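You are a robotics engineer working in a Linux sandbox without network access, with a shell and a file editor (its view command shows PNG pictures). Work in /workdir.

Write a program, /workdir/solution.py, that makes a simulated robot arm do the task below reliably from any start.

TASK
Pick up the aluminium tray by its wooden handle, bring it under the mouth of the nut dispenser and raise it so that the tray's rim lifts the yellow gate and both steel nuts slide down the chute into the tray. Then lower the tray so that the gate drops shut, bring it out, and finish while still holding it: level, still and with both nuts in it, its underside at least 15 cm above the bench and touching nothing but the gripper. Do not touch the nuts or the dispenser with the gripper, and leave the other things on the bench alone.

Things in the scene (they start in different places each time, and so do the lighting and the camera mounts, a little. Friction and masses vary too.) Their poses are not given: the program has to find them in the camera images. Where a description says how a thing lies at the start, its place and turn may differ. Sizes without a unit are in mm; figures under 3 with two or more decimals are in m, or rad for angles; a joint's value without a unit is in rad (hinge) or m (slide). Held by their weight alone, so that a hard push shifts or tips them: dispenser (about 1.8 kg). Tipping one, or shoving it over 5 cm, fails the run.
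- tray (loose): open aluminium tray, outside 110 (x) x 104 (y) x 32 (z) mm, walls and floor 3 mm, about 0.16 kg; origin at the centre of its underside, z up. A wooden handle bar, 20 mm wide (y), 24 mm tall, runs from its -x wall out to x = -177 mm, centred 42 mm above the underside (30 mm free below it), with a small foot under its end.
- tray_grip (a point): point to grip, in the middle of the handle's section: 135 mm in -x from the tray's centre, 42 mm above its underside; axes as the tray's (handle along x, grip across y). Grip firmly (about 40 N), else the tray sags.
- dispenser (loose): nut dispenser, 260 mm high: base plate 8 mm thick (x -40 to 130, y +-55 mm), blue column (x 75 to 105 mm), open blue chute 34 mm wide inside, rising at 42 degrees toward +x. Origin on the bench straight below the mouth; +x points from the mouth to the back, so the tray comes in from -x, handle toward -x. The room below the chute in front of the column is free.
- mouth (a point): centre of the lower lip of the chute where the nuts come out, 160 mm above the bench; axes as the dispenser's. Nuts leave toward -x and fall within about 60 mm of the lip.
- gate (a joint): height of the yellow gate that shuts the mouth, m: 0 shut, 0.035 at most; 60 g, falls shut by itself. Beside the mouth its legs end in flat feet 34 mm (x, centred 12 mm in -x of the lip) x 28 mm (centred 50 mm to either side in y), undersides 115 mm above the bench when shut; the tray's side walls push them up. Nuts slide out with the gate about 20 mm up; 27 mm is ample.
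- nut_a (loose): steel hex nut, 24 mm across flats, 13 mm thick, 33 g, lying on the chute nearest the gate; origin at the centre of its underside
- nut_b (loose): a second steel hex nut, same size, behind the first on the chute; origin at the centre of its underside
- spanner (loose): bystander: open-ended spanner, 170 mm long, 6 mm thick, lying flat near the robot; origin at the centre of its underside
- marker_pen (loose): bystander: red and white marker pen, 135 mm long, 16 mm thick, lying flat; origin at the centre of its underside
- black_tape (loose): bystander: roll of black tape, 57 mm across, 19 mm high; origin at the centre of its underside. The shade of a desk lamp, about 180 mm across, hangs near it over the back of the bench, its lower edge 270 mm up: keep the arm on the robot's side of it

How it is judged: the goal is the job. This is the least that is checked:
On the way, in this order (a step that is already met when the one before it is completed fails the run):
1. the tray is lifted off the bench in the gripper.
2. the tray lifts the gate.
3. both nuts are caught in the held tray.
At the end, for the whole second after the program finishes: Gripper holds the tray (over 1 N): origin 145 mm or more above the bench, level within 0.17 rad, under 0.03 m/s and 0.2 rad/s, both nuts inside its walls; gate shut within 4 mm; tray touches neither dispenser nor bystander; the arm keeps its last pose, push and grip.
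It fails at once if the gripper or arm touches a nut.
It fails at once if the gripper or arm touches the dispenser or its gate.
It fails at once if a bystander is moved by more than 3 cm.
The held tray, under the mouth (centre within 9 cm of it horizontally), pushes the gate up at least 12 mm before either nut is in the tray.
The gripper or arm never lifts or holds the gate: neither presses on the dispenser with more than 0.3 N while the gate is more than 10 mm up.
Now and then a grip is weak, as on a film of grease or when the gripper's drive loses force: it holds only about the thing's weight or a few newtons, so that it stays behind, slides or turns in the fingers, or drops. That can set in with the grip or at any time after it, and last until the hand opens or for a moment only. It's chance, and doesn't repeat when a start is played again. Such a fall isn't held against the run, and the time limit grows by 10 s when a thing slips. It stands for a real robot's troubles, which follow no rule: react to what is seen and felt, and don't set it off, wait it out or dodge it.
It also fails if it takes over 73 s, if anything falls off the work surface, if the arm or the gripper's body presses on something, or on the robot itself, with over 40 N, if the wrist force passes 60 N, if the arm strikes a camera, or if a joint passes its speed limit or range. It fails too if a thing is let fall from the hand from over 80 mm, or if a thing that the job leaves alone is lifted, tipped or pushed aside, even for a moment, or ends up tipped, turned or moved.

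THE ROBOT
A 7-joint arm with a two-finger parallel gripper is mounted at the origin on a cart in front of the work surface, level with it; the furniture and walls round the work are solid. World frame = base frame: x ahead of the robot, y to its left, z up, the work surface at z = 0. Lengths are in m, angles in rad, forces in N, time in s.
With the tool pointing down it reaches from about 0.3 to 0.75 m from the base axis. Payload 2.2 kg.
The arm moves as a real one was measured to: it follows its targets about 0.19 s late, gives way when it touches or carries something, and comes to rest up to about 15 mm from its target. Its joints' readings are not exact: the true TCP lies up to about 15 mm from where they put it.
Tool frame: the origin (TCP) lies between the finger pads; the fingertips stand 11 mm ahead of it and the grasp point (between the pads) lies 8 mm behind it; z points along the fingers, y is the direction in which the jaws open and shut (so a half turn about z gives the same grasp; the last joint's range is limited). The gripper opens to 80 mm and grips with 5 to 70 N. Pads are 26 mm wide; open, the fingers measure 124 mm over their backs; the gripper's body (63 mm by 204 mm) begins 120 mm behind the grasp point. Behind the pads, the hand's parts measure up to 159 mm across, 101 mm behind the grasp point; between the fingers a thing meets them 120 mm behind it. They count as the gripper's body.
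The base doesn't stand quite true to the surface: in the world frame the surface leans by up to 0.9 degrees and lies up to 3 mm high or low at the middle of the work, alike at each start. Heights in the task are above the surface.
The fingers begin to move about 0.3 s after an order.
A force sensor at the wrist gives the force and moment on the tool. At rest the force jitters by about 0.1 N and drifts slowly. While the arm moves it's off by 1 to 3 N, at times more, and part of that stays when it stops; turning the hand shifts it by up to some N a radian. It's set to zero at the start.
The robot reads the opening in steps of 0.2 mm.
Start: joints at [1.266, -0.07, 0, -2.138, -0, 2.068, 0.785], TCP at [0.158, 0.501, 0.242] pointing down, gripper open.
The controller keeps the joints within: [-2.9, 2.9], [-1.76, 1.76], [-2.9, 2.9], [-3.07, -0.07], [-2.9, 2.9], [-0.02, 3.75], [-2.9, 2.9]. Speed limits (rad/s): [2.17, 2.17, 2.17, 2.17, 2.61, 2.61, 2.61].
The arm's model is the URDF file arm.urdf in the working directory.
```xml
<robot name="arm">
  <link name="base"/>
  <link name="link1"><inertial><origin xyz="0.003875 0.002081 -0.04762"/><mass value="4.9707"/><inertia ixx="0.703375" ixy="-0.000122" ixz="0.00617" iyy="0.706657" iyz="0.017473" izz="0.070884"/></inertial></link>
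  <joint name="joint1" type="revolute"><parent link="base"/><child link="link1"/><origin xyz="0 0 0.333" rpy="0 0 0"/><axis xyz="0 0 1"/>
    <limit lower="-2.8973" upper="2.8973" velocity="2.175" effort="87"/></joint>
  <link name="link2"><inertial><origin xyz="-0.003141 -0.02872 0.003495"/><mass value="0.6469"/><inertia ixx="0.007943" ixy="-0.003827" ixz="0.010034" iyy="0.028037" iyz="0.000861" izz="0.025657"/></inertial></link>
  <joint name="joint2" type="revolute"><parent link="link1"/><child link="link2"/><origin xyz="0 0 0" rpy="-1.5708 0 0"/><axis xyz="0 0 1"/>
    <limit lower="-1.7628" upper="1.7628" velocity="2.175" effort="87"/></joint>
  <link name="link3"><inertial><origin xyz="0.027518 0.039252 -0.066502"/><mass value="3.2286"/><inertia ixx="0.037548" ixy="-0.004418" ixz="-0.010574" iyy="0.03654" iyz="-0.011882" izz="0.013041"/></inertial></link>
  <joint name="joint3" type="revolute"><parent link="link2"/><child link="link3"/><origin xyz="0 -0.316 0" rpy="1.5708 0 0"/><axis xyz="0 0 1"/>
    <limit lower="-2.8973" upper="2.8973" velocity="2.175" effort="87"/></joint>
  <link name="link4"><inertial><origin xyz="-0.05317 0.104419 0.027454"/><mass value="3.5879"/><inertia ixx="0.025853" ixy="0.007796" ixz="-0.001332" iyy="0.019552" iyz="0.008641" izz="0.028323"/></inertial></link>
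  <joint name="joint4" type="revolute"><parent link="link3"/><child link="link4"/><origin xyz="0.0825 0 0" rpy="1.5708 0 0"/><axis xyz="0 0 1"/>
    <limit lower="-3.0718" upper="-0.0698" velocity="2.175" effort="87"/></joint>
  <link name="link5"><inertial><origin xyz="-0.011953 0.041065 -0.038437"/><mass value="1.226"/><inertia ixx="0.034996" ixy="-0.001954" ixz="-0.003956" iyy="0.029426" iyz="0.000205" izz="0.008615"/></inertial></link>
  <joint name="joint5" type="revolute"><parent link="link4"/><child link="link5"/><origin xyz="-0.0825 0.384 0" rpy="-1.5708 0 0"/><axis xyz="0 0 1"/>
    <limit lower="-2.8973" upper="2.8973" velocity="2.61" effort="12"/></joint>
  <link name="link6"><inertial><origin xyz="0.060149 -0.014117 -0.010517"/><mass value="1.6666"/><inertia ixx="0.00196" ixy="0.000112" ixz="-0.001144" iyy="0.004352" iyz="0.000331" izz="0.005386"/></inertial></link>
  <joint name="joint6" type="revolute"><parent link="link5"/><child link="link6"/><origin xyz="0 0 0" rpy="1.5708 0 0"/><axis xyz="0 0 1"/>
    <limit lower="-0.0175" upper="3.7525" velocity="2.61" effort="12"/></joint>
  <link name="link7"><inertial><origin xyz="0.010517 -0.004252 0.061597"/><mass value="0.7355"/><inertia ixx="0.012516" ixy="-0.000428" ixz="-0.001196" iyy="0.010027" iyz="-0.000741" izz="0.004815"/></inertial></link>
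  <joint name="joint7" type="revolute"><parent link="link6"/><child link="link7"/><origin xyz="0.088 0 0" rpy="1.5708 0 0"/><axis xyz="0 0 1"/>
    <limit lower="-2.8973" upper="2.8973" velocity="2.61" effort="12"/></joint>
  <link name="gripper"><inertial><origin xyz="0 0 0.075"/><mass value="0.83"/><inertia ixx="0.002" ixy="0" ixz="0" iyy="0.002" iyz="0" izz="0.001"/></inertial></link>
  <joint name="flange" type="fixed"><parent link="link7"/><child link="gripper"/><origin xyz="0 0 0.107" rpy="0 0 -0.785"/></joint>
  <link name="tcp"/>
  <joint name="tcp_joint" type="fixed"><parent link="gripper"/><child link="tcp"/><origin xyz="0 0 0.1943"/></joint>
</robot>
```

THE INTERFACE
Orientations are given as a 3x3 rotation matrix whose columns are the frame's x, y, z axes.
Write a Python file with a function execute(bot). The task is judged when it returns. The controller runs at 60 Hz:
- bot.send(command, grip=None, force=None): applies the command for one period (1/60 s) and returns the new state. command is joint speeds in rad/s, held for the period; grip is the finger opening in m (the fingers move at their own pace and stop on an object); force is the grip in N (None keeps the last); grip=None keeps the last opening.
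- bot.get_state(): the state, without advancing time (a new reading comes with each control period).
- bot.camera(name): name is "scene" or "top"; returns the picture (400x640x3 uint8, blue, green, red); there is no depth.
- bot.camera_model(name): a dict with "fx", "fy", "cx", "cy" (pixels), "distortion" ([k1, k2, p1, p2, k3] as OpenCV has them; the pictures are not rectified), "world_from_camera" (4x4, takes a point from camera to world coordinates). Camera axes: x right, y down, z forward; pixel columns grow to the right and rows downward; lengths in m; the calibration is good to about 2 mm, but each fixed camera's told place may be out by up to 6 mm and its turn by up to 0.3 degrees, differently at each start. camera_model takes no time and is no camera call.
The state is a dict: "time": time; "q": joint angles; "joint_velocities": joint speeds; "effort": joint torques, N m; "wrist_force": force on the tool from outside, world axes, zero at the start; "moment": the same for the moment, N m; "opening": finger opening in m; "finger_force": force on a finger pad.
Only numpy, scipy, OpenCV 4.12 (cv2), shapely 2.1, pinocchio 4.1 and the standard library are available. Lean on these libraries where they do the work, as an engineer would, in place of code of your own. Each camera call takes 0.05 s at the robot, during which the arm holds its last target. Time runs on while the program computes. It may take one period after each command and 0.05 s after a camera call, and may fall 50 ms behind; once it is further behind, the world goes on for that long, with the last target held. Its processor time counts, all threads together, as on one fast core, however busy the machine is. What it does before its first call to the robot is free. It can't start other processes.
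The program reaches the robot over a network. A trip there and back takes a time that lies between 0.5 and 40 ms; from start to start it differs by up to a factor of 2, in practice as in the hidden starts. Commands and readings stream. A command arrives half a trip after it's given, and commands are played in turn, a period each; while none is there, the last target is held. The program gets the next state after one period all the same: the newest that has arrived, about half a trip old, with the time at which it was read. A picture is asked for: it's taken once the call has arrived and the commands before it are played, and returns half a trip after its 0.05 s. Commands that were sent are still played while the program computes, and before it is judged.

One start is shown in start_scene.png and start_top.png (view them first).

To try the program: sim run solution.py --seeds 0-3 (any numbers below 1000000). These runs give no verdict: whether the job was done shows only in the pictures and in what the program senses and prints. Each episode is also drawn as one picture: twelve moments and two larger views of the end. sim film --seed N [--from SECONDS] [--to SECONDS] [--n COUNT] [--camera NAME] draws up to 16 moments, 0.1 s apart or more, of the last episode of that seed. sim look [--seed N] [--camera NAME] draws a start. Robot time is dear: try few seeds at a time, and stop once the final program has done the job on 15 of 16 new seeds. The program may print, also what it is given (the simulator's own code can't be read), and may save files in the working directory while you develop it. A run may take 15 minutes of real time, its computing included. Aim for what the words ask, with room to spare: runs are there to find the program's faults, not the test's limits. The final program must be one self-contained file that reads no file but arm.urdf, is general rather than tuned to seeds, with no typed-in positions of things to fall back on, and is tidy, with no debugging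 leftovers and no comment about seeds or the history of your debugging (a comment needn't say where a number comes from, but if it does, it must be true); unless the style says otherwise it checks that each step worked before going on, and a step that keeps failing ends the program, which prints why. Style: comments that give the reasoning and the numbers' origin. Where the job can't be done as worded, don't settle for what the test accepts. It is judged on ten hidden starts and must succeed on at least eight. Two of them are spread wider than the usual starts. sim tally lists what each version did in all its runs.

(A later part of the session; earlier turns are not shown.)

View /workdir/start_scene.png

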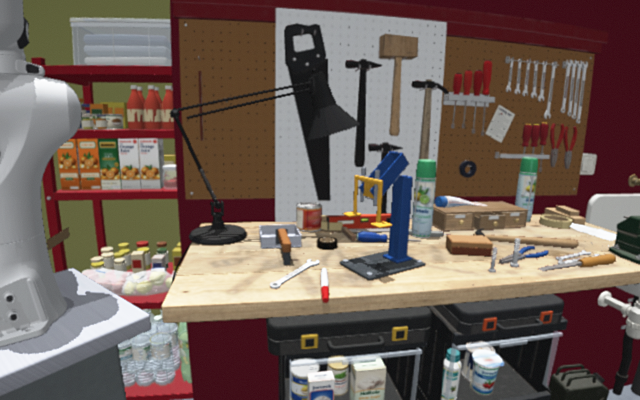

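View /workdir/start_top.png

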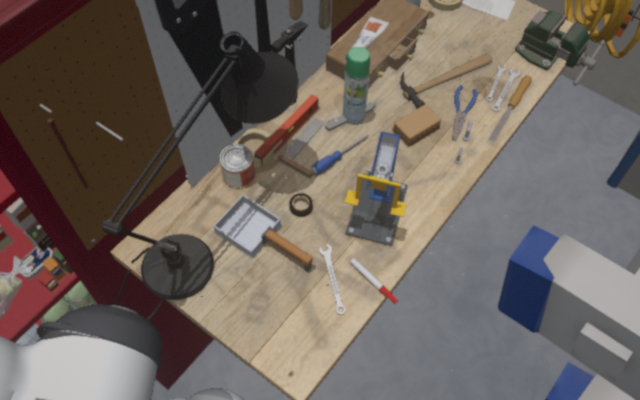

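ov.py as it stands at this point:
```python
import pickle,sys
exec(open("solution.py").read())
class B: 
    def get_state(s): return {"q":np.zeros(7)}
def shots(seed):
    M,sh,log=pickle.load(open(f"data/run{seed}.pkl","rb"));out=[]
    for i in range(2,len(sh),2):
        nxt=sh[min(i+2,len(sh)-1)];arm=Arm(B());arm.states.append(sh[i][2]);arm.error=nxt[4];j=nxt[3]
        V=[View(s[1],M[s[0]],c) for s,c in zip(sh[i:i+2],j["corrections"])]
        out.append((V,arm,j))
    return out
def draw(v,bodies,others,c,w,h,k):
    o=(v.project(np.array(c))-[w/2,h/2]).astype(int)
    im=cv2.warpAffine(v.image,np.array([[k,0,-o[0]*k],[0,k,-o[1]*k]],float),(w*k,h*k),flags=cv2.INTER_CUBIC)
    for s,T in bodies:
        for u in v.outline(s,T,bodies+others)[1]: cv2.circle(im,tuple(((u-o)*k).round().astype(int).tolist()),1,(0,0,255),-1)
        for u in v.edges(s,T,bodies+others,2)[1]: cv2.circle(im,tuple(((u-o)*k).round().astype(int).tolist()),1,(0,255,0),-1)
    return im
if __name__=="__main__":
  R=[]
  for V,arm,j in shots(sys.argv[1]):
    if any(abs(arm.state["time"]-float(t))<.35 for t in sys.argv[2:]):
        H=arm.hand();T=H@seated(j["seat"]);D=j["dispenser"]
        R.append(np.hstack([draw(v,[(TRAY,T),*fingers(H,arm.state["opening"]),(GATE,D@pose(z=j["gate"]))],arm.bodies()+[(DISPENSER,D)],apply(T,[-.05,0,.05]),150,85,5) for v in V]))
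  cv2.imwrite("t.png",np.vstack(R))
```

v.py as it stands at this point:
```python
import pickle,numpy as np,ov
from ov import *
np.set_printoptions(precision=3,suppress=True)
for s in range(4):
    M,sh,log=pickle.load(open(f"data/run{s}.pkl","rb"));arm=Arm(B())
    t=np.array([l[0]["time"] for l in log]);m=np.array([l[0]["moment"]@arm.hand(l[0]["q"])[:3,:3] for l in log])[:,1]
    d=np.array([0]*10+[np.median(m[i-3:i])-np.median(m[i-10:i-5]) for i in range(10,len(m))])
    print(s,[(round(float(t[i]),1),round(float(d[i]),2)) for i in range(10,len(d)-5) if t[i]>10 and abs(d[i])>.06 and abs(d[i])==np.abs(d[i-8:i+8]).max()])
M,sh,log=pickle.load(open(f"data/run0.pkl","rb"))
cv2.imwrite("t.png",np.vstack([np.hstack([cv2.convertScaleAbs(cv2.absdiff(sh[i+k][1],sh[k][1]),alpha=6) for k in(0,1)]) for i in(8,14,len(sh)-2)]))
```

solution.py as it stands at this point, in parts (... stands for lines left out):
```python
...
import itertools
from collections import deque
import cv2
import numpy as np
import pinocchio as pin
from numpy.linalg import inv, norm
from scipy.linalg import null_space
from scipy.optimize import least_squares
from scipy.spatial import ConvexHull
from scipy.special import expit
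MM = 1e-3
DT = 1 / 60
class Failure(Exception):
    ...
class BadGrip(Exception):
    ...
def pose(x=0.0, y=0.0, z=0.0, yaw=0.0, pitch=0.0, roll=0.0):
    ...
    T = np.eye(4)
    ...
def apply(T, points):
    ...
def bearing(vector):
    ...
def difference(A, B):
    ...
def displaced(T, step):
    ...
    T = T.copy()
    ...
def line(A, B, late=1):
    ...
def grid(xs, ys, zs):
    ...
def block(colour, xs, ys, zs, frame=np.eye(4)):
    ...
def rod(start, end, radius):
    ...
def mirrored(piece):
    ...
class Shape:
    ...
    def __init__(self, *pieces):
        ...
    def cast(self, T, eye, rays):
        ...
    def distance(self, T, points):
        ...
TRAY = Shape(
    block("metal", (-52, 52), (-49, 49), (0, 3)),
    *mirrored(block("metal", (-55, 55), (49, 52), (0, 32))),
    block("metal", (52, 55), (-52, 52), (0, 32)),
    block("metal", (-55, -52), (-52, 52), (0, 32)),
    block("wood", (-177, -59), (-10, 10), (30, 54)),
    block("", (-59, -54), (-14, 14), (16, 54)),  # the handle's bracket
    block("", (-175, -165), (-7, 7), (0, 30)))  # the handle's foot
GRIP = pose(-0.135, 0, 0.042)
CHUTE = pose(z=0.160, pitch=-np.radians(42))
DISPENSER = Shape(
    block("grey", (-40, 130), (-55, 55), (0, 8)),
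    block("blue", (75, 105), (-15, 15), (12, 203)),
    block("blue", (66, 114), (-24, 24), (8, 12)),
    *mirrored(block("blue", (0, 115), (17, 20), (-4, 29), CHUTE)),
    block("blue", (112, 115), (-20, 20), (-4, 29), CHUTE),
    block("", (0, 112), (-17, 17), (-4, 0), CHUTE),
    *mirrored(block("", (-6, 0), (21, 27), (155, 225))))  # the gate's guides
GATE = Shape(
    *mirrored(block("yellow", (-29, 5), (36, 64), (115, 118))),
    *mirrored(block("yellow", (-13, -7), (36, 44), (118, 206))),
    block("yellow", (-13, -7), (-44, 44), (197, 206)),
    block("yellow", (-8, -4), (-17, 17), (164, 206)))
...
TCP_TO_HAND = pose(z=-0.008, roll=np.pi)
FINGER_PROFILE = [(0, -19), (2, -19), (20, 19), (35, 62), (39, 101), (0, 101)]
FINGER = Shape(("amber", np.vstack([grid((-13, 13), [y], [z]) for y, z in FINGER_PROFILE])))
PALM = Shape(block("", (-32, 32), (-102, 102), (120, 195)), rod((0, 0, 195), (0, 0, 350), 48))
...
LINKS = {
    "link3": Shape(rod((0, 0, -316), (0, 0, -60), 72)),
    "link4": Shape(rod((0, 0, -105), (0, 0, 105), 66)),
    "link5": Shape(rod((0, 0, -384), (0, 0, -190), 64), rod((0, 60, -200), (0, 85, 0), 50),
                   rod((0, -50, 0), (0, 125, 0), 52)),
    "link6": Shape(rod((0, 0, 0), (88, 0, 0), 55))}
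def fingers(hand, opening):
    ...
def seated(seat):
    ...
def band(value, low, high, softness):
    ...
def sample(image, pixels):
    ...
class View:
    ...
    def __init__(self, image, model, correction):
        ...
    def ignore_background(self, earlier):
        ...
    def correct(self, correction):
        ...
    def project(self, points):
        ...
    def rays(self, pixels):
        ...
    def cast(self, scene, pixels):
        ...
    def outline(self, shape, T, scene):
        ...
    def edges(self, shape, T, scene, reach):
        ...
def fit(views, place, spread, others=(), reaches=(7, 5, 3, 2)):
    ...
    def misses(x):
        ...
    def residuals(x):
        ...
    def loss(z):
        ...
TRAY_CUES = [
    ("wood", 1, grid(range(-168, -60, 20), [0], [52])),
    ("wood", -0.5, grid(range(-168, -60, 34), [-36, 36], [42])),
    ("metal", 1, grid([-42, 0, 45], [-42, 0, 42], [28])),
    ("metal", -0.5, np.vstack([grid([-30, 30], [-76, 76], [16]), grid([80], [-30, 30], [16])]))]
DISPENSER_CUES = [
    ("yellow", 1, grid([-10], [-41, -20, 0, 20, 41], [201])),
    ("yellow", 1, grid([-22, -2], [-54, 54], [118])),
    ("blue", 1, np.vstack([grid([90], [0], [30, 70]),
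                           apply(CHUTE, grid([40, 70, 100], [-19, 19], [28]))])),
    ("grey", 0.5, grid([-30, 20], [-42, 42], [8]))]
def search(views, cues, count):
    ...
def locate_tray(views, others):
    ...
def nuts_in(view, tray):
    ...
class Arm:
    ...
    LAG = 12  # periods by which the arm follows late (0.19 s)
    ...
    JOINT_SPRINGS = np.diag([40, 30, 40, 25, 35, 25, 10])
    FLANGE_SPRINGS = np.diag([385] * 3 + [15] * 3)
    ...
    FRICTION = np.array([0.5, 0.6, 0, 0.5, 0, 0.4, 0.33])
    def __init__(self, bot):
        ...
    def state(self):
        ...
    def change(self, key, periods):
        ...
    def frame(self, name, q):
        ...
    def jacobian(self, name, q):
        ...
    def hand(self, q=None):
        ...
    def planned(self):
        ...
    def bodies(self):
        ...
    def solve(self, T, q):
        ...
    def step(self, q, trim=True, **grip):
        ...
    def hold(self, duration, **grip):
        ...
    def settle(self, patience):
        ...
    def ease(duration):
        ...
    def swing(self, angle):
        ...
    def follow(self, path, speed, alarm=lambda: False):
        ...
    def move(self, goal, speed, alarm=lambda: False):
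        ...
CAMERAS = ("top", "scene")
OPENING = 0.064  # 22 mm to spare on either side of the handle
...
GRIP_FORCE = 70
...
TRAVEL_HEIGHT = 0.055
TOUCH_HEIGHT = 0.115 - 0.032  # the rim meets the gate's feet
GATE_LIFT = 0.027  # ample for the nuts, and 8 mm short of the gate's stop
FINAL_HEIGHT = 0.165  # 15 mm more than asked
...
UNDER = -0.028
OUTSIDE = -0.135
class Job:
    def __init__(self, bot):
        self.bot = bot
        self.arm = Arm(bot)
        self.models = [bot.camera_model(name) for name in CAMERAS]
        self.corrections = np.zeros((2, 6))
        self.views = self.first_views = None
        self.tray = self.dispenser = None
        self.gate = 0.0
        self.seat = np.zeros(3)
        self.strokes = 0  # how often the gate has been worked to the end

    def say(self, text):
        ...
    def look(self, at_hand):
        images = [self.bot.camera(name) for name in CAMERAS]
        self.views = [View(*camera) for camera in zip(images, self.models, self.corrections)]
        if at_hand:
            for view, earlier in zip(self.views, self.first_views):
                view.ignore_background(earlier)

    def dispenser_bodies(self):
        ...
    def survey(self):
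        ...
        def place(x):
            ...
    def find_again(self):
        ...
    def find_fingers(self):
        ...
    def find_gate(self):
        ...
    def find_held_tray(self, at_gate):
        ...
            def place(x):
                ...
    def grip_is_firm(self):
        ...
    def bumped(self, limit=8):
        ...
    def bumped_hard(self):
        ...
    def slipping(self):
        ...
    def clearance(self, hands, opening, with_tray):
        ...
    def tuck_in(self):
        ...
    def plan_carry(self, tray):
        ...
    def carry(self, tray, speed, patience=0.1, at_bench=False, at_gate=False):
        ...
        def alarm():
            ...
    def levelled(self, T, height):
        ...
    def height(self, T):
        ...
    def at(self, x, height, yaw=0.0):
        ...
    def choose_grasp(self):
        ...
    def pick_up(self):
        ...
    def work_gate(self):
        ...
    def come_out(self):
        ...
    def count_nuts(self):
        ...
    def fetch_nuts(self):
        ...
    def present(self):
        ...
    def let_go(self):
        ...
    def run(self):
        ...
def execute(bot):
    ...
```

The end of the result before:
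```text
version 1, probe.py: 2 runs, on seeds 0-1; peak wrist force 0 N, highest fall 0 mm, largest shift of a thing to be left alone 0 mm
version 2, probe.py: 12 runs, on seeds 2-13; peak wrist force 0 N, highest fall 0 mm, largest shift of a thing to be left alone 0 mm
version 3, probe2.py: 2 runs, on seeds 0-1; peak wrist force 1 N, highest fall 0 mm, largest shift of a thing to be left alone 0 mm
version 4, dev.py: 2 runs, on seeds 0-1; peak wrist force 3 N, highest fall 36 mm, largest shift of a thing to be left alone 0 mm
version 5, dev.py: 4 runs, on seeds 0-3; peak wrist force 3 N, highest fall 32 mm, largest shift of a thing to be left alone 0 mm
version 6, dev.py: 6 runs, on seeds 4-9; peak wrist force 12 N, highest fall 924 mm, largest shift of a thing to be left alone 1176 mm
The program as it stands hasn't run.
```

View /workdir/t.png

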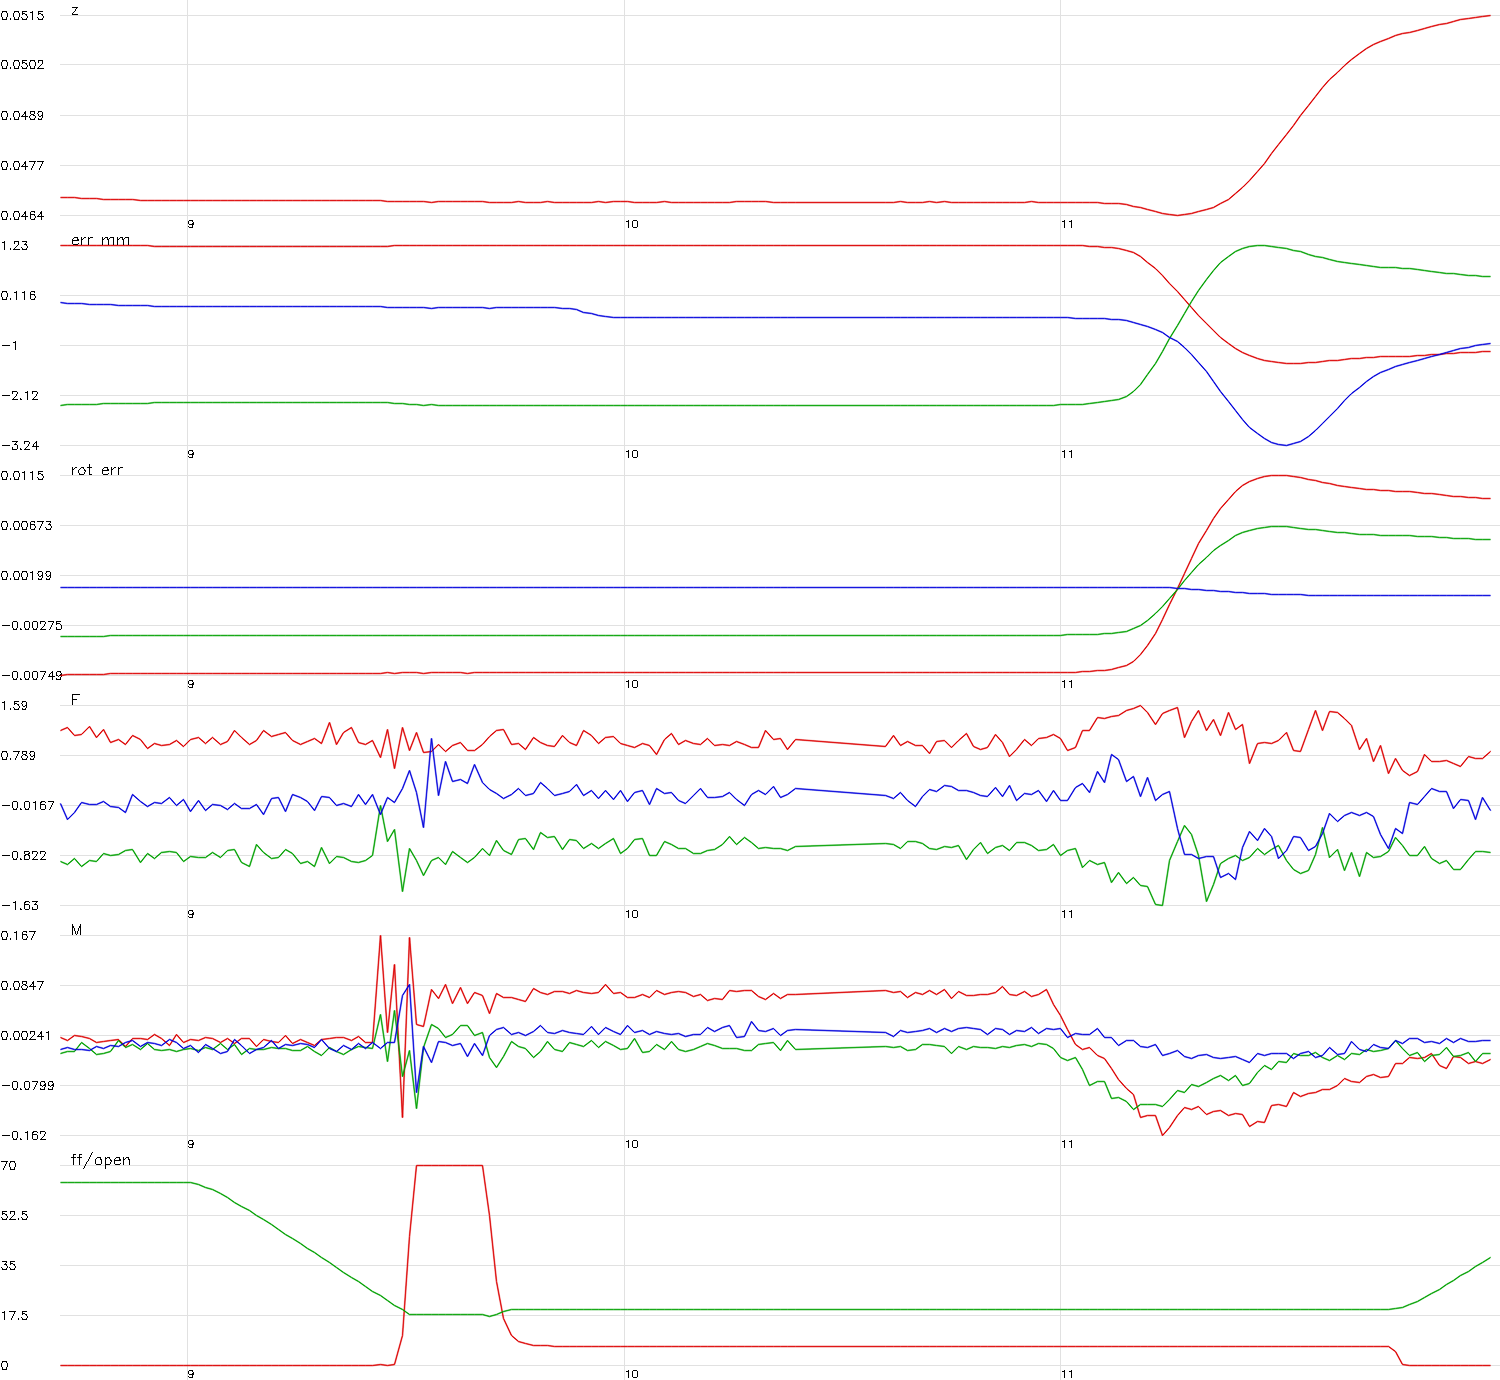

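```bash
cd /workdir; sim film --seed 8 --from 17.2 --to 19.4 --n 12 --camera scene; python3 - <<'E'
import cv2,glob,os,numpy as np
f=max(glob.glob("pics/part*"),key=os.path.getmtime);im=cv2.imread(f);print(im.shape)
H,W=im.shape[:2];n=4;w=W//n;h=w*3//4
T=[cv2.resize(im[r*h:(r+1)*h,c*w:(c+1)*w][int(h*.45):int(h*.85),int(w*.3):int(w*.72)],(400,285),interpolation=cv2.INTER_CUBIC) for r in range(H//h) for c in range(n)]
cv2.imwrite("t.png",np.vstack([np.hstack(T[i:i+4]) for i in range(0,len(T),4)]))
E
```

View /workdir/t.png

```text
picture: /workdir/pics/part_1_8.png
(675, 1200, 3)
```

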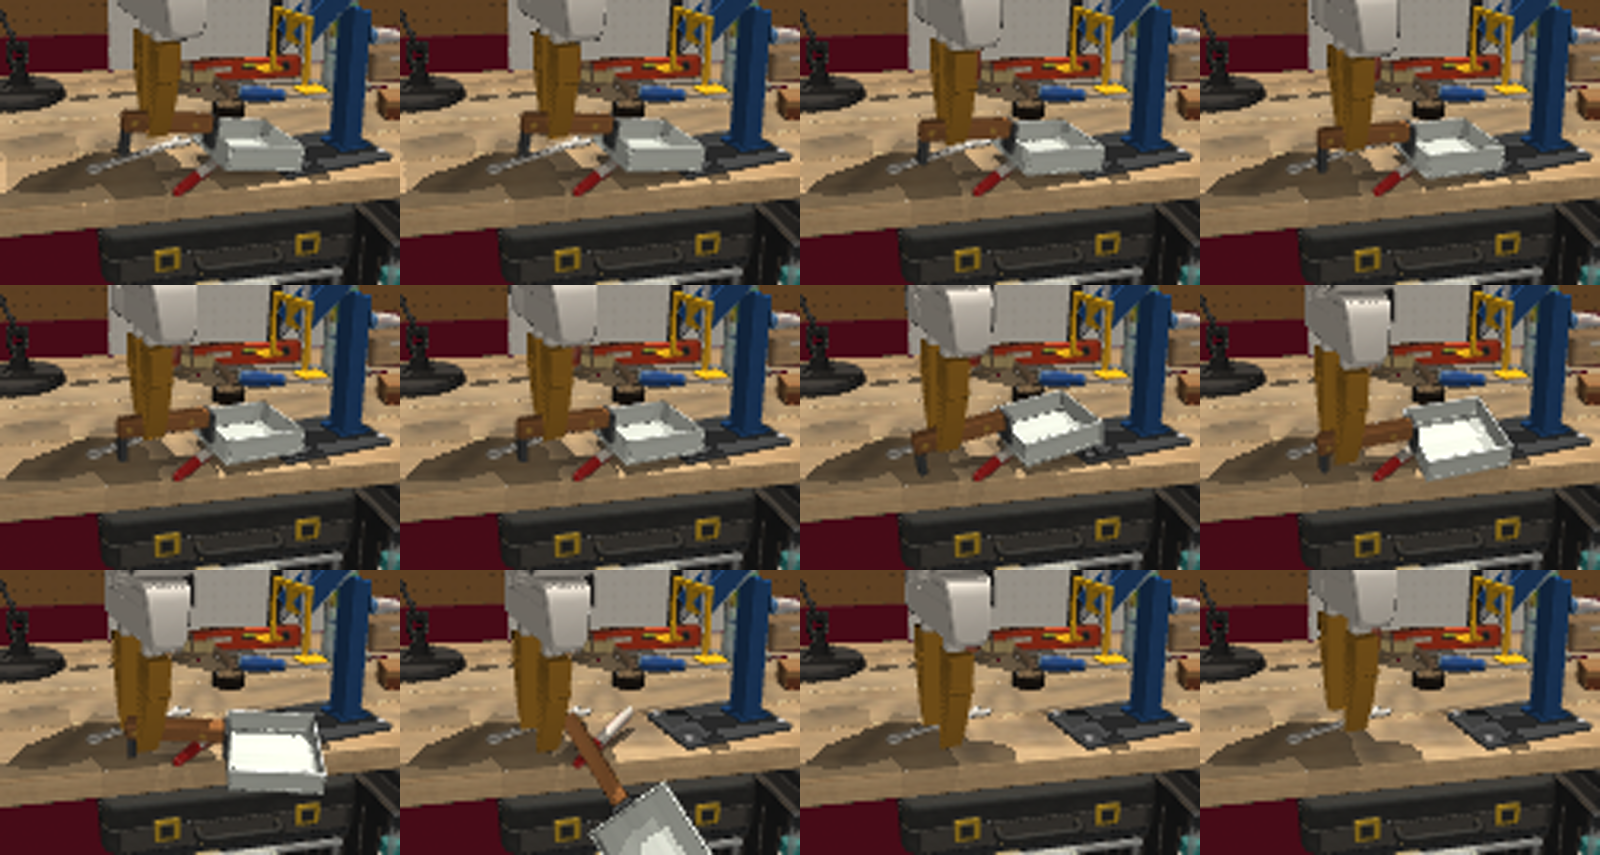

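```bash
cd /workdir; cat > v.py <<'E'
from ov import *
M,sh,log=pickle.load(open("data/run9.pkl","rb"));c=sh[2][3]["corrections"]
V=[View(sh[k][1],M[sh[k][0]],c[k]) for k in(0,1)]
def z(im,x,y,w,h,k=3):
    o=cv2.resize(cv2.convertScaleAbs(im[y:y+h,x:x+w],alpha=1.7),None,fx=k,fy=k,interpolation=cv2.INTER_CUBIC)
    for a in range(0,w,20): cv2.putText(o,str(x+a),(a*k,12),0,.4,(0,255,0));cv2.line(o,(a*k,0),(a*k,20),(0,255,0))
    for a in range(0,h,20): cv2.putText(o,str(y+a),(0,a*k),0,.4,(0,255,0));cv2.line(o,(0,a*k),(30,a*k),(0,255,0))
    return o
cv2.imwrite("t.png",np.hstack([z(V[0].image,80,20,240,290),z(V[1].image,140,20,240,290)]))
E
python3 v.py
```

View /workdir/t.png

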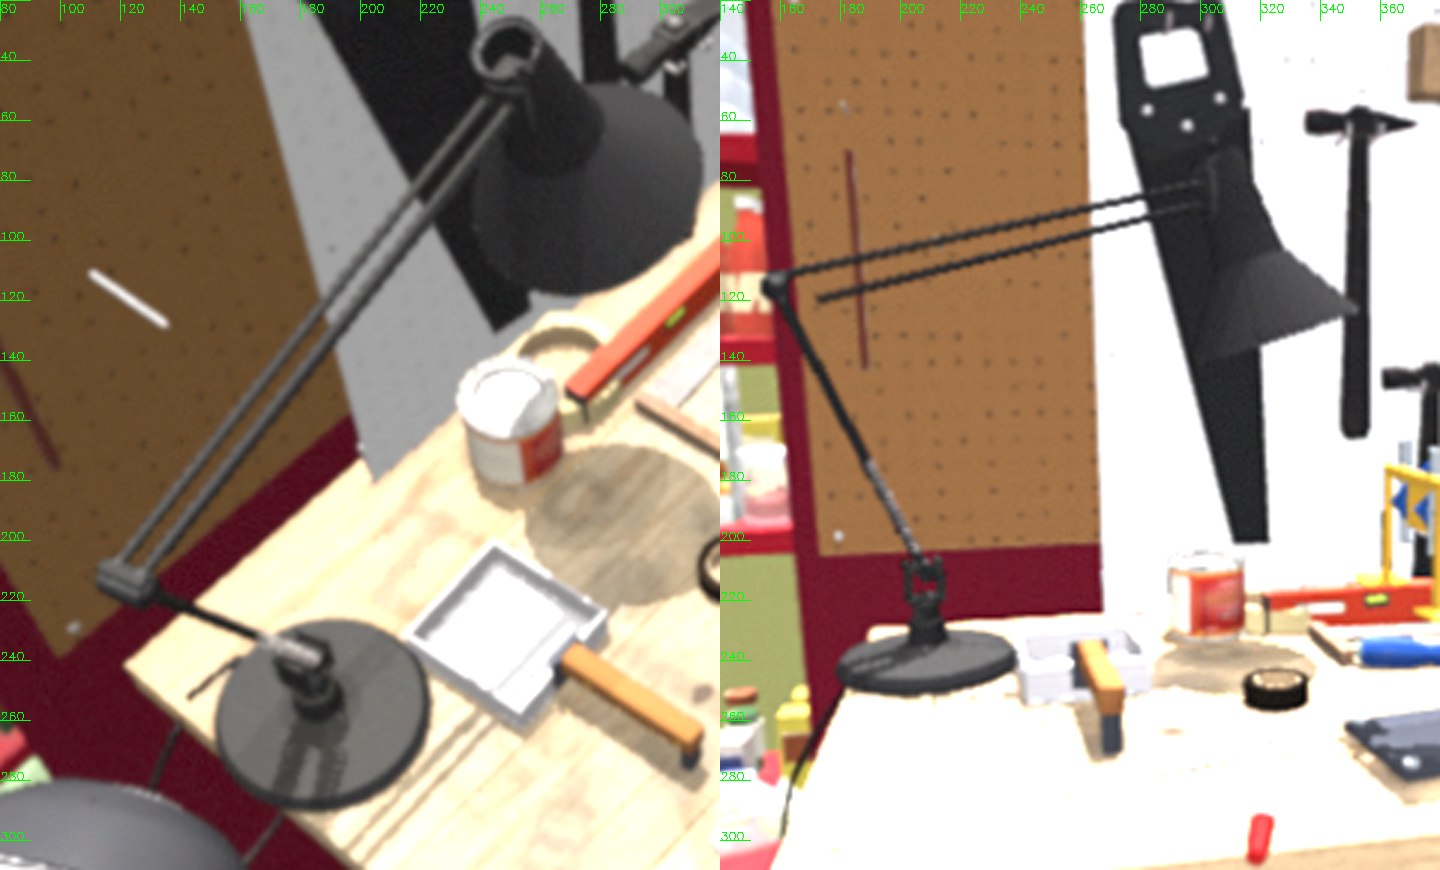

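```bash
cd /workdir; cat > lamp.py <<'E'
from ov import *
import sys
np.set_printoptions(precision=3,suppress=True)
M,sh,log=pickle.load(open("data/lampref.pkl","rb"));c=sh[2][3]["corrections"]
V=[View(sh[k][1],M[sh[k][0]],c[k]) for k in(0,1)]
def tri(a,b):
    A=0;B_=0
    for v,u in zip(V,(a,b)):
        d=v.rays(np.array([u],float))[0];d/=norm(d);m=np.eye(3)-np.outer(d,d);A=A+m;B_=B_+m@v.eye
    return np.linalg.solve(A,B_)
base,el,hd,shd=tri((185,240),(208,210)),tri((121,214),(158,115)),tri((247,55),(303,85)),tri((276,83),(325,131))
seg=lambda a,b:a+np.linspace(0,1,40)[:,None]*(b-a)
ring=shd+.085*np.c_[np.cos(np.arange(30)*.21),np.sin(np.arange(30)*.21),np.zeros(30)]
LAMP=np.vstack([seg(base,el),seg(el,hd),seg(el,hd)-[0,0,.02],seg(hd,shd),ring])
if __name__=="__main__":
  print(base,el,hd,shd)
  for s in sys.argv[1:]:
    M,sh,log=pickle.load(open(f"data/run{s}.pkl","rb"));arm=Arm(B());arm.error=sh[-1][4];R=[]
    for l in log[::10]:
        arm.states.append(l[0]);d=[s_.distance(T,LAMP) for s_,T in arm.bodies()];R.append((min(d),l[0]["time"],np.argmin(d)))
    R=np.array(R);o=[]
    for a,b in((0,5),(5,14),(14,99)):
        r=R[(R[:,1]>=a)&(R[:,1]<b)];o.append(r[r[:,0].argmin()])
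    print(s,*o,"q4 min",min(l[0]["q"][3] for l in log).round(2),"q7",max(l[0]["q"][6] for l in log).round(2))
E
cp data/run9.pkl data/lampref.pkl; python3 lamp.py 0 1 2 3 4 5 6 7 8 9
```

```text
[0.501 0.079 0.095] [0.421 0.14  0.34 ] [ 0.699 -0.091  0.416] [ 0.737 -0.137  0.296]
0 [0.076 3.508 0.   ] [ 0.081 13.692  0.   ] [ 0.029 29.158  0.   ] q4 min -2.74 q7 2.04
1 [0.074 3.017 0.   ] [0.094 6.183 3.   ] [ 0.123 14.892  3.   ] q4 min -2.63 q7 0.79
2 [0.072 3.033 0.   ] [0.146 5.867 3.   ] [ 0.08 29.6   0.  ] q4 min -2.78 q7 1.9
3 [0.076 3.508 0.   ] [ 0.037 10.692  0.   ] [ 0.078 29.525  0.   ] q4 min -2.82 q7 1.89
4 [0.08  3.725 0.   ] [ 0.01  11.467  0.   ] [-0.008 15.492  0.   ] q4 min -2.63 q7 0.8
5 [0.078 3.05  0.   ] [0.115 6.758 3.   ] [ 0.043 41.8    0.   ] q4 min -2.84 q7 2.04
6 [0.074 3.692 0.   ] [0.044 6.533 3.   ] [ 0.094 27.267  0.   ] q4 min -2.81 q7 1.79
7 [0.078 3.717 0.   ] [0.017 7.425 0.   ] [ 0.076 19.208  0.   ] q4 min -2.63 q7 1.55
8 [0.072 3.042 0.   ] [0.127 6.042 3.   ] [ 0.078 22.167  0.   ] q4 min -2.68 q7 0.79
9 [0.076 3.533 0.   ] [0.068 6.733 3.   ] [ 0.081 26.758  0.   ] q4 min -2.76 q7 1.79
```

```bash
cd /workdir; cat > nut.py <<'E'
from ov import *
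def feat(view,tray):
    xs=np.arange(-60,60.1,1.5);P=grid(xs,xs,[10]).reshape(len(xs),len(xs),3)
    px=view.project(apply(tray,P));g=np.log(sample(view.image,px).astype(np.float32).mean(2)+10)
    flat=px.reshape(-1,2);depth,_=view.cast([(TRAY,tray)],flat)
    hit=apply(inv(tray),view.eye+view.rays(flat)*np.minimum(depth,9)[:,None])
    floor=(np.abs(hit[:,2]-.003)<2e-4).reshape(g.shape).astype(np.uint8)
    floor=cv2.erode(floor,np.ones((5,5),np.uint8)).astype(np.float32)
    gx,gy=cv2.Sobel(g,-1,1,0)*floor/8,cv2.Sobel(g,-1,0,1)*floor/8
    a,b,c=[cv2.GaussianBlur(m,(0,0),4.5) for m in(gx*gx,gx*gy,gy*gy)]
    lam=np.sqrt(np.maximum((a+c)/2-np.hypot((a-c)/2,b),0))
    return g,floor,lam
if __name__=="__main__":
  T=[]
  def add(v,tr,name):
    g,f,l=feat(v,tr);m=l.copy();pk=[]
    for _ in range(3):
        _,mx,_,loc=cv2.minMaxLoc(m);pk.append(round(mx*1000));cv2.circle(m,loc,14,0,-1)
    im=np.hstack([np.exp(g)*(.6+.4*f),l*6000]).clip(0,255).astype(np.uint8);im=cv2.resize(im,None,fx=2,fy=2)
    cv2.putText(im,f"{name} {pk}",(165,14),0,.45,255);T.append(im)
  for s in sys.argv[1:]:
    V,arm,j=shots(s)[-1];add(V[0],arm.hand()@seated(j["seat"]),s)
  for s in sys.argv[1:]:
    M,sh,log=pickle.load(open(f"data/run{s}.pkl","rb"));j=sh[2][3];add(View(sh[0][1],M["top"],j["corrections"][0]),j["tray"],"e"+s)
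  T+=[T[0]*0]*(-len(T)%4);cv2.imwrite("t.png",np.vstack([np.hstack(T[i:i+4]) for i in range(0,len(T),4)]))
E
python3 nut.py 0 2 3 5 6 7 9
```

View /workdir/t.png

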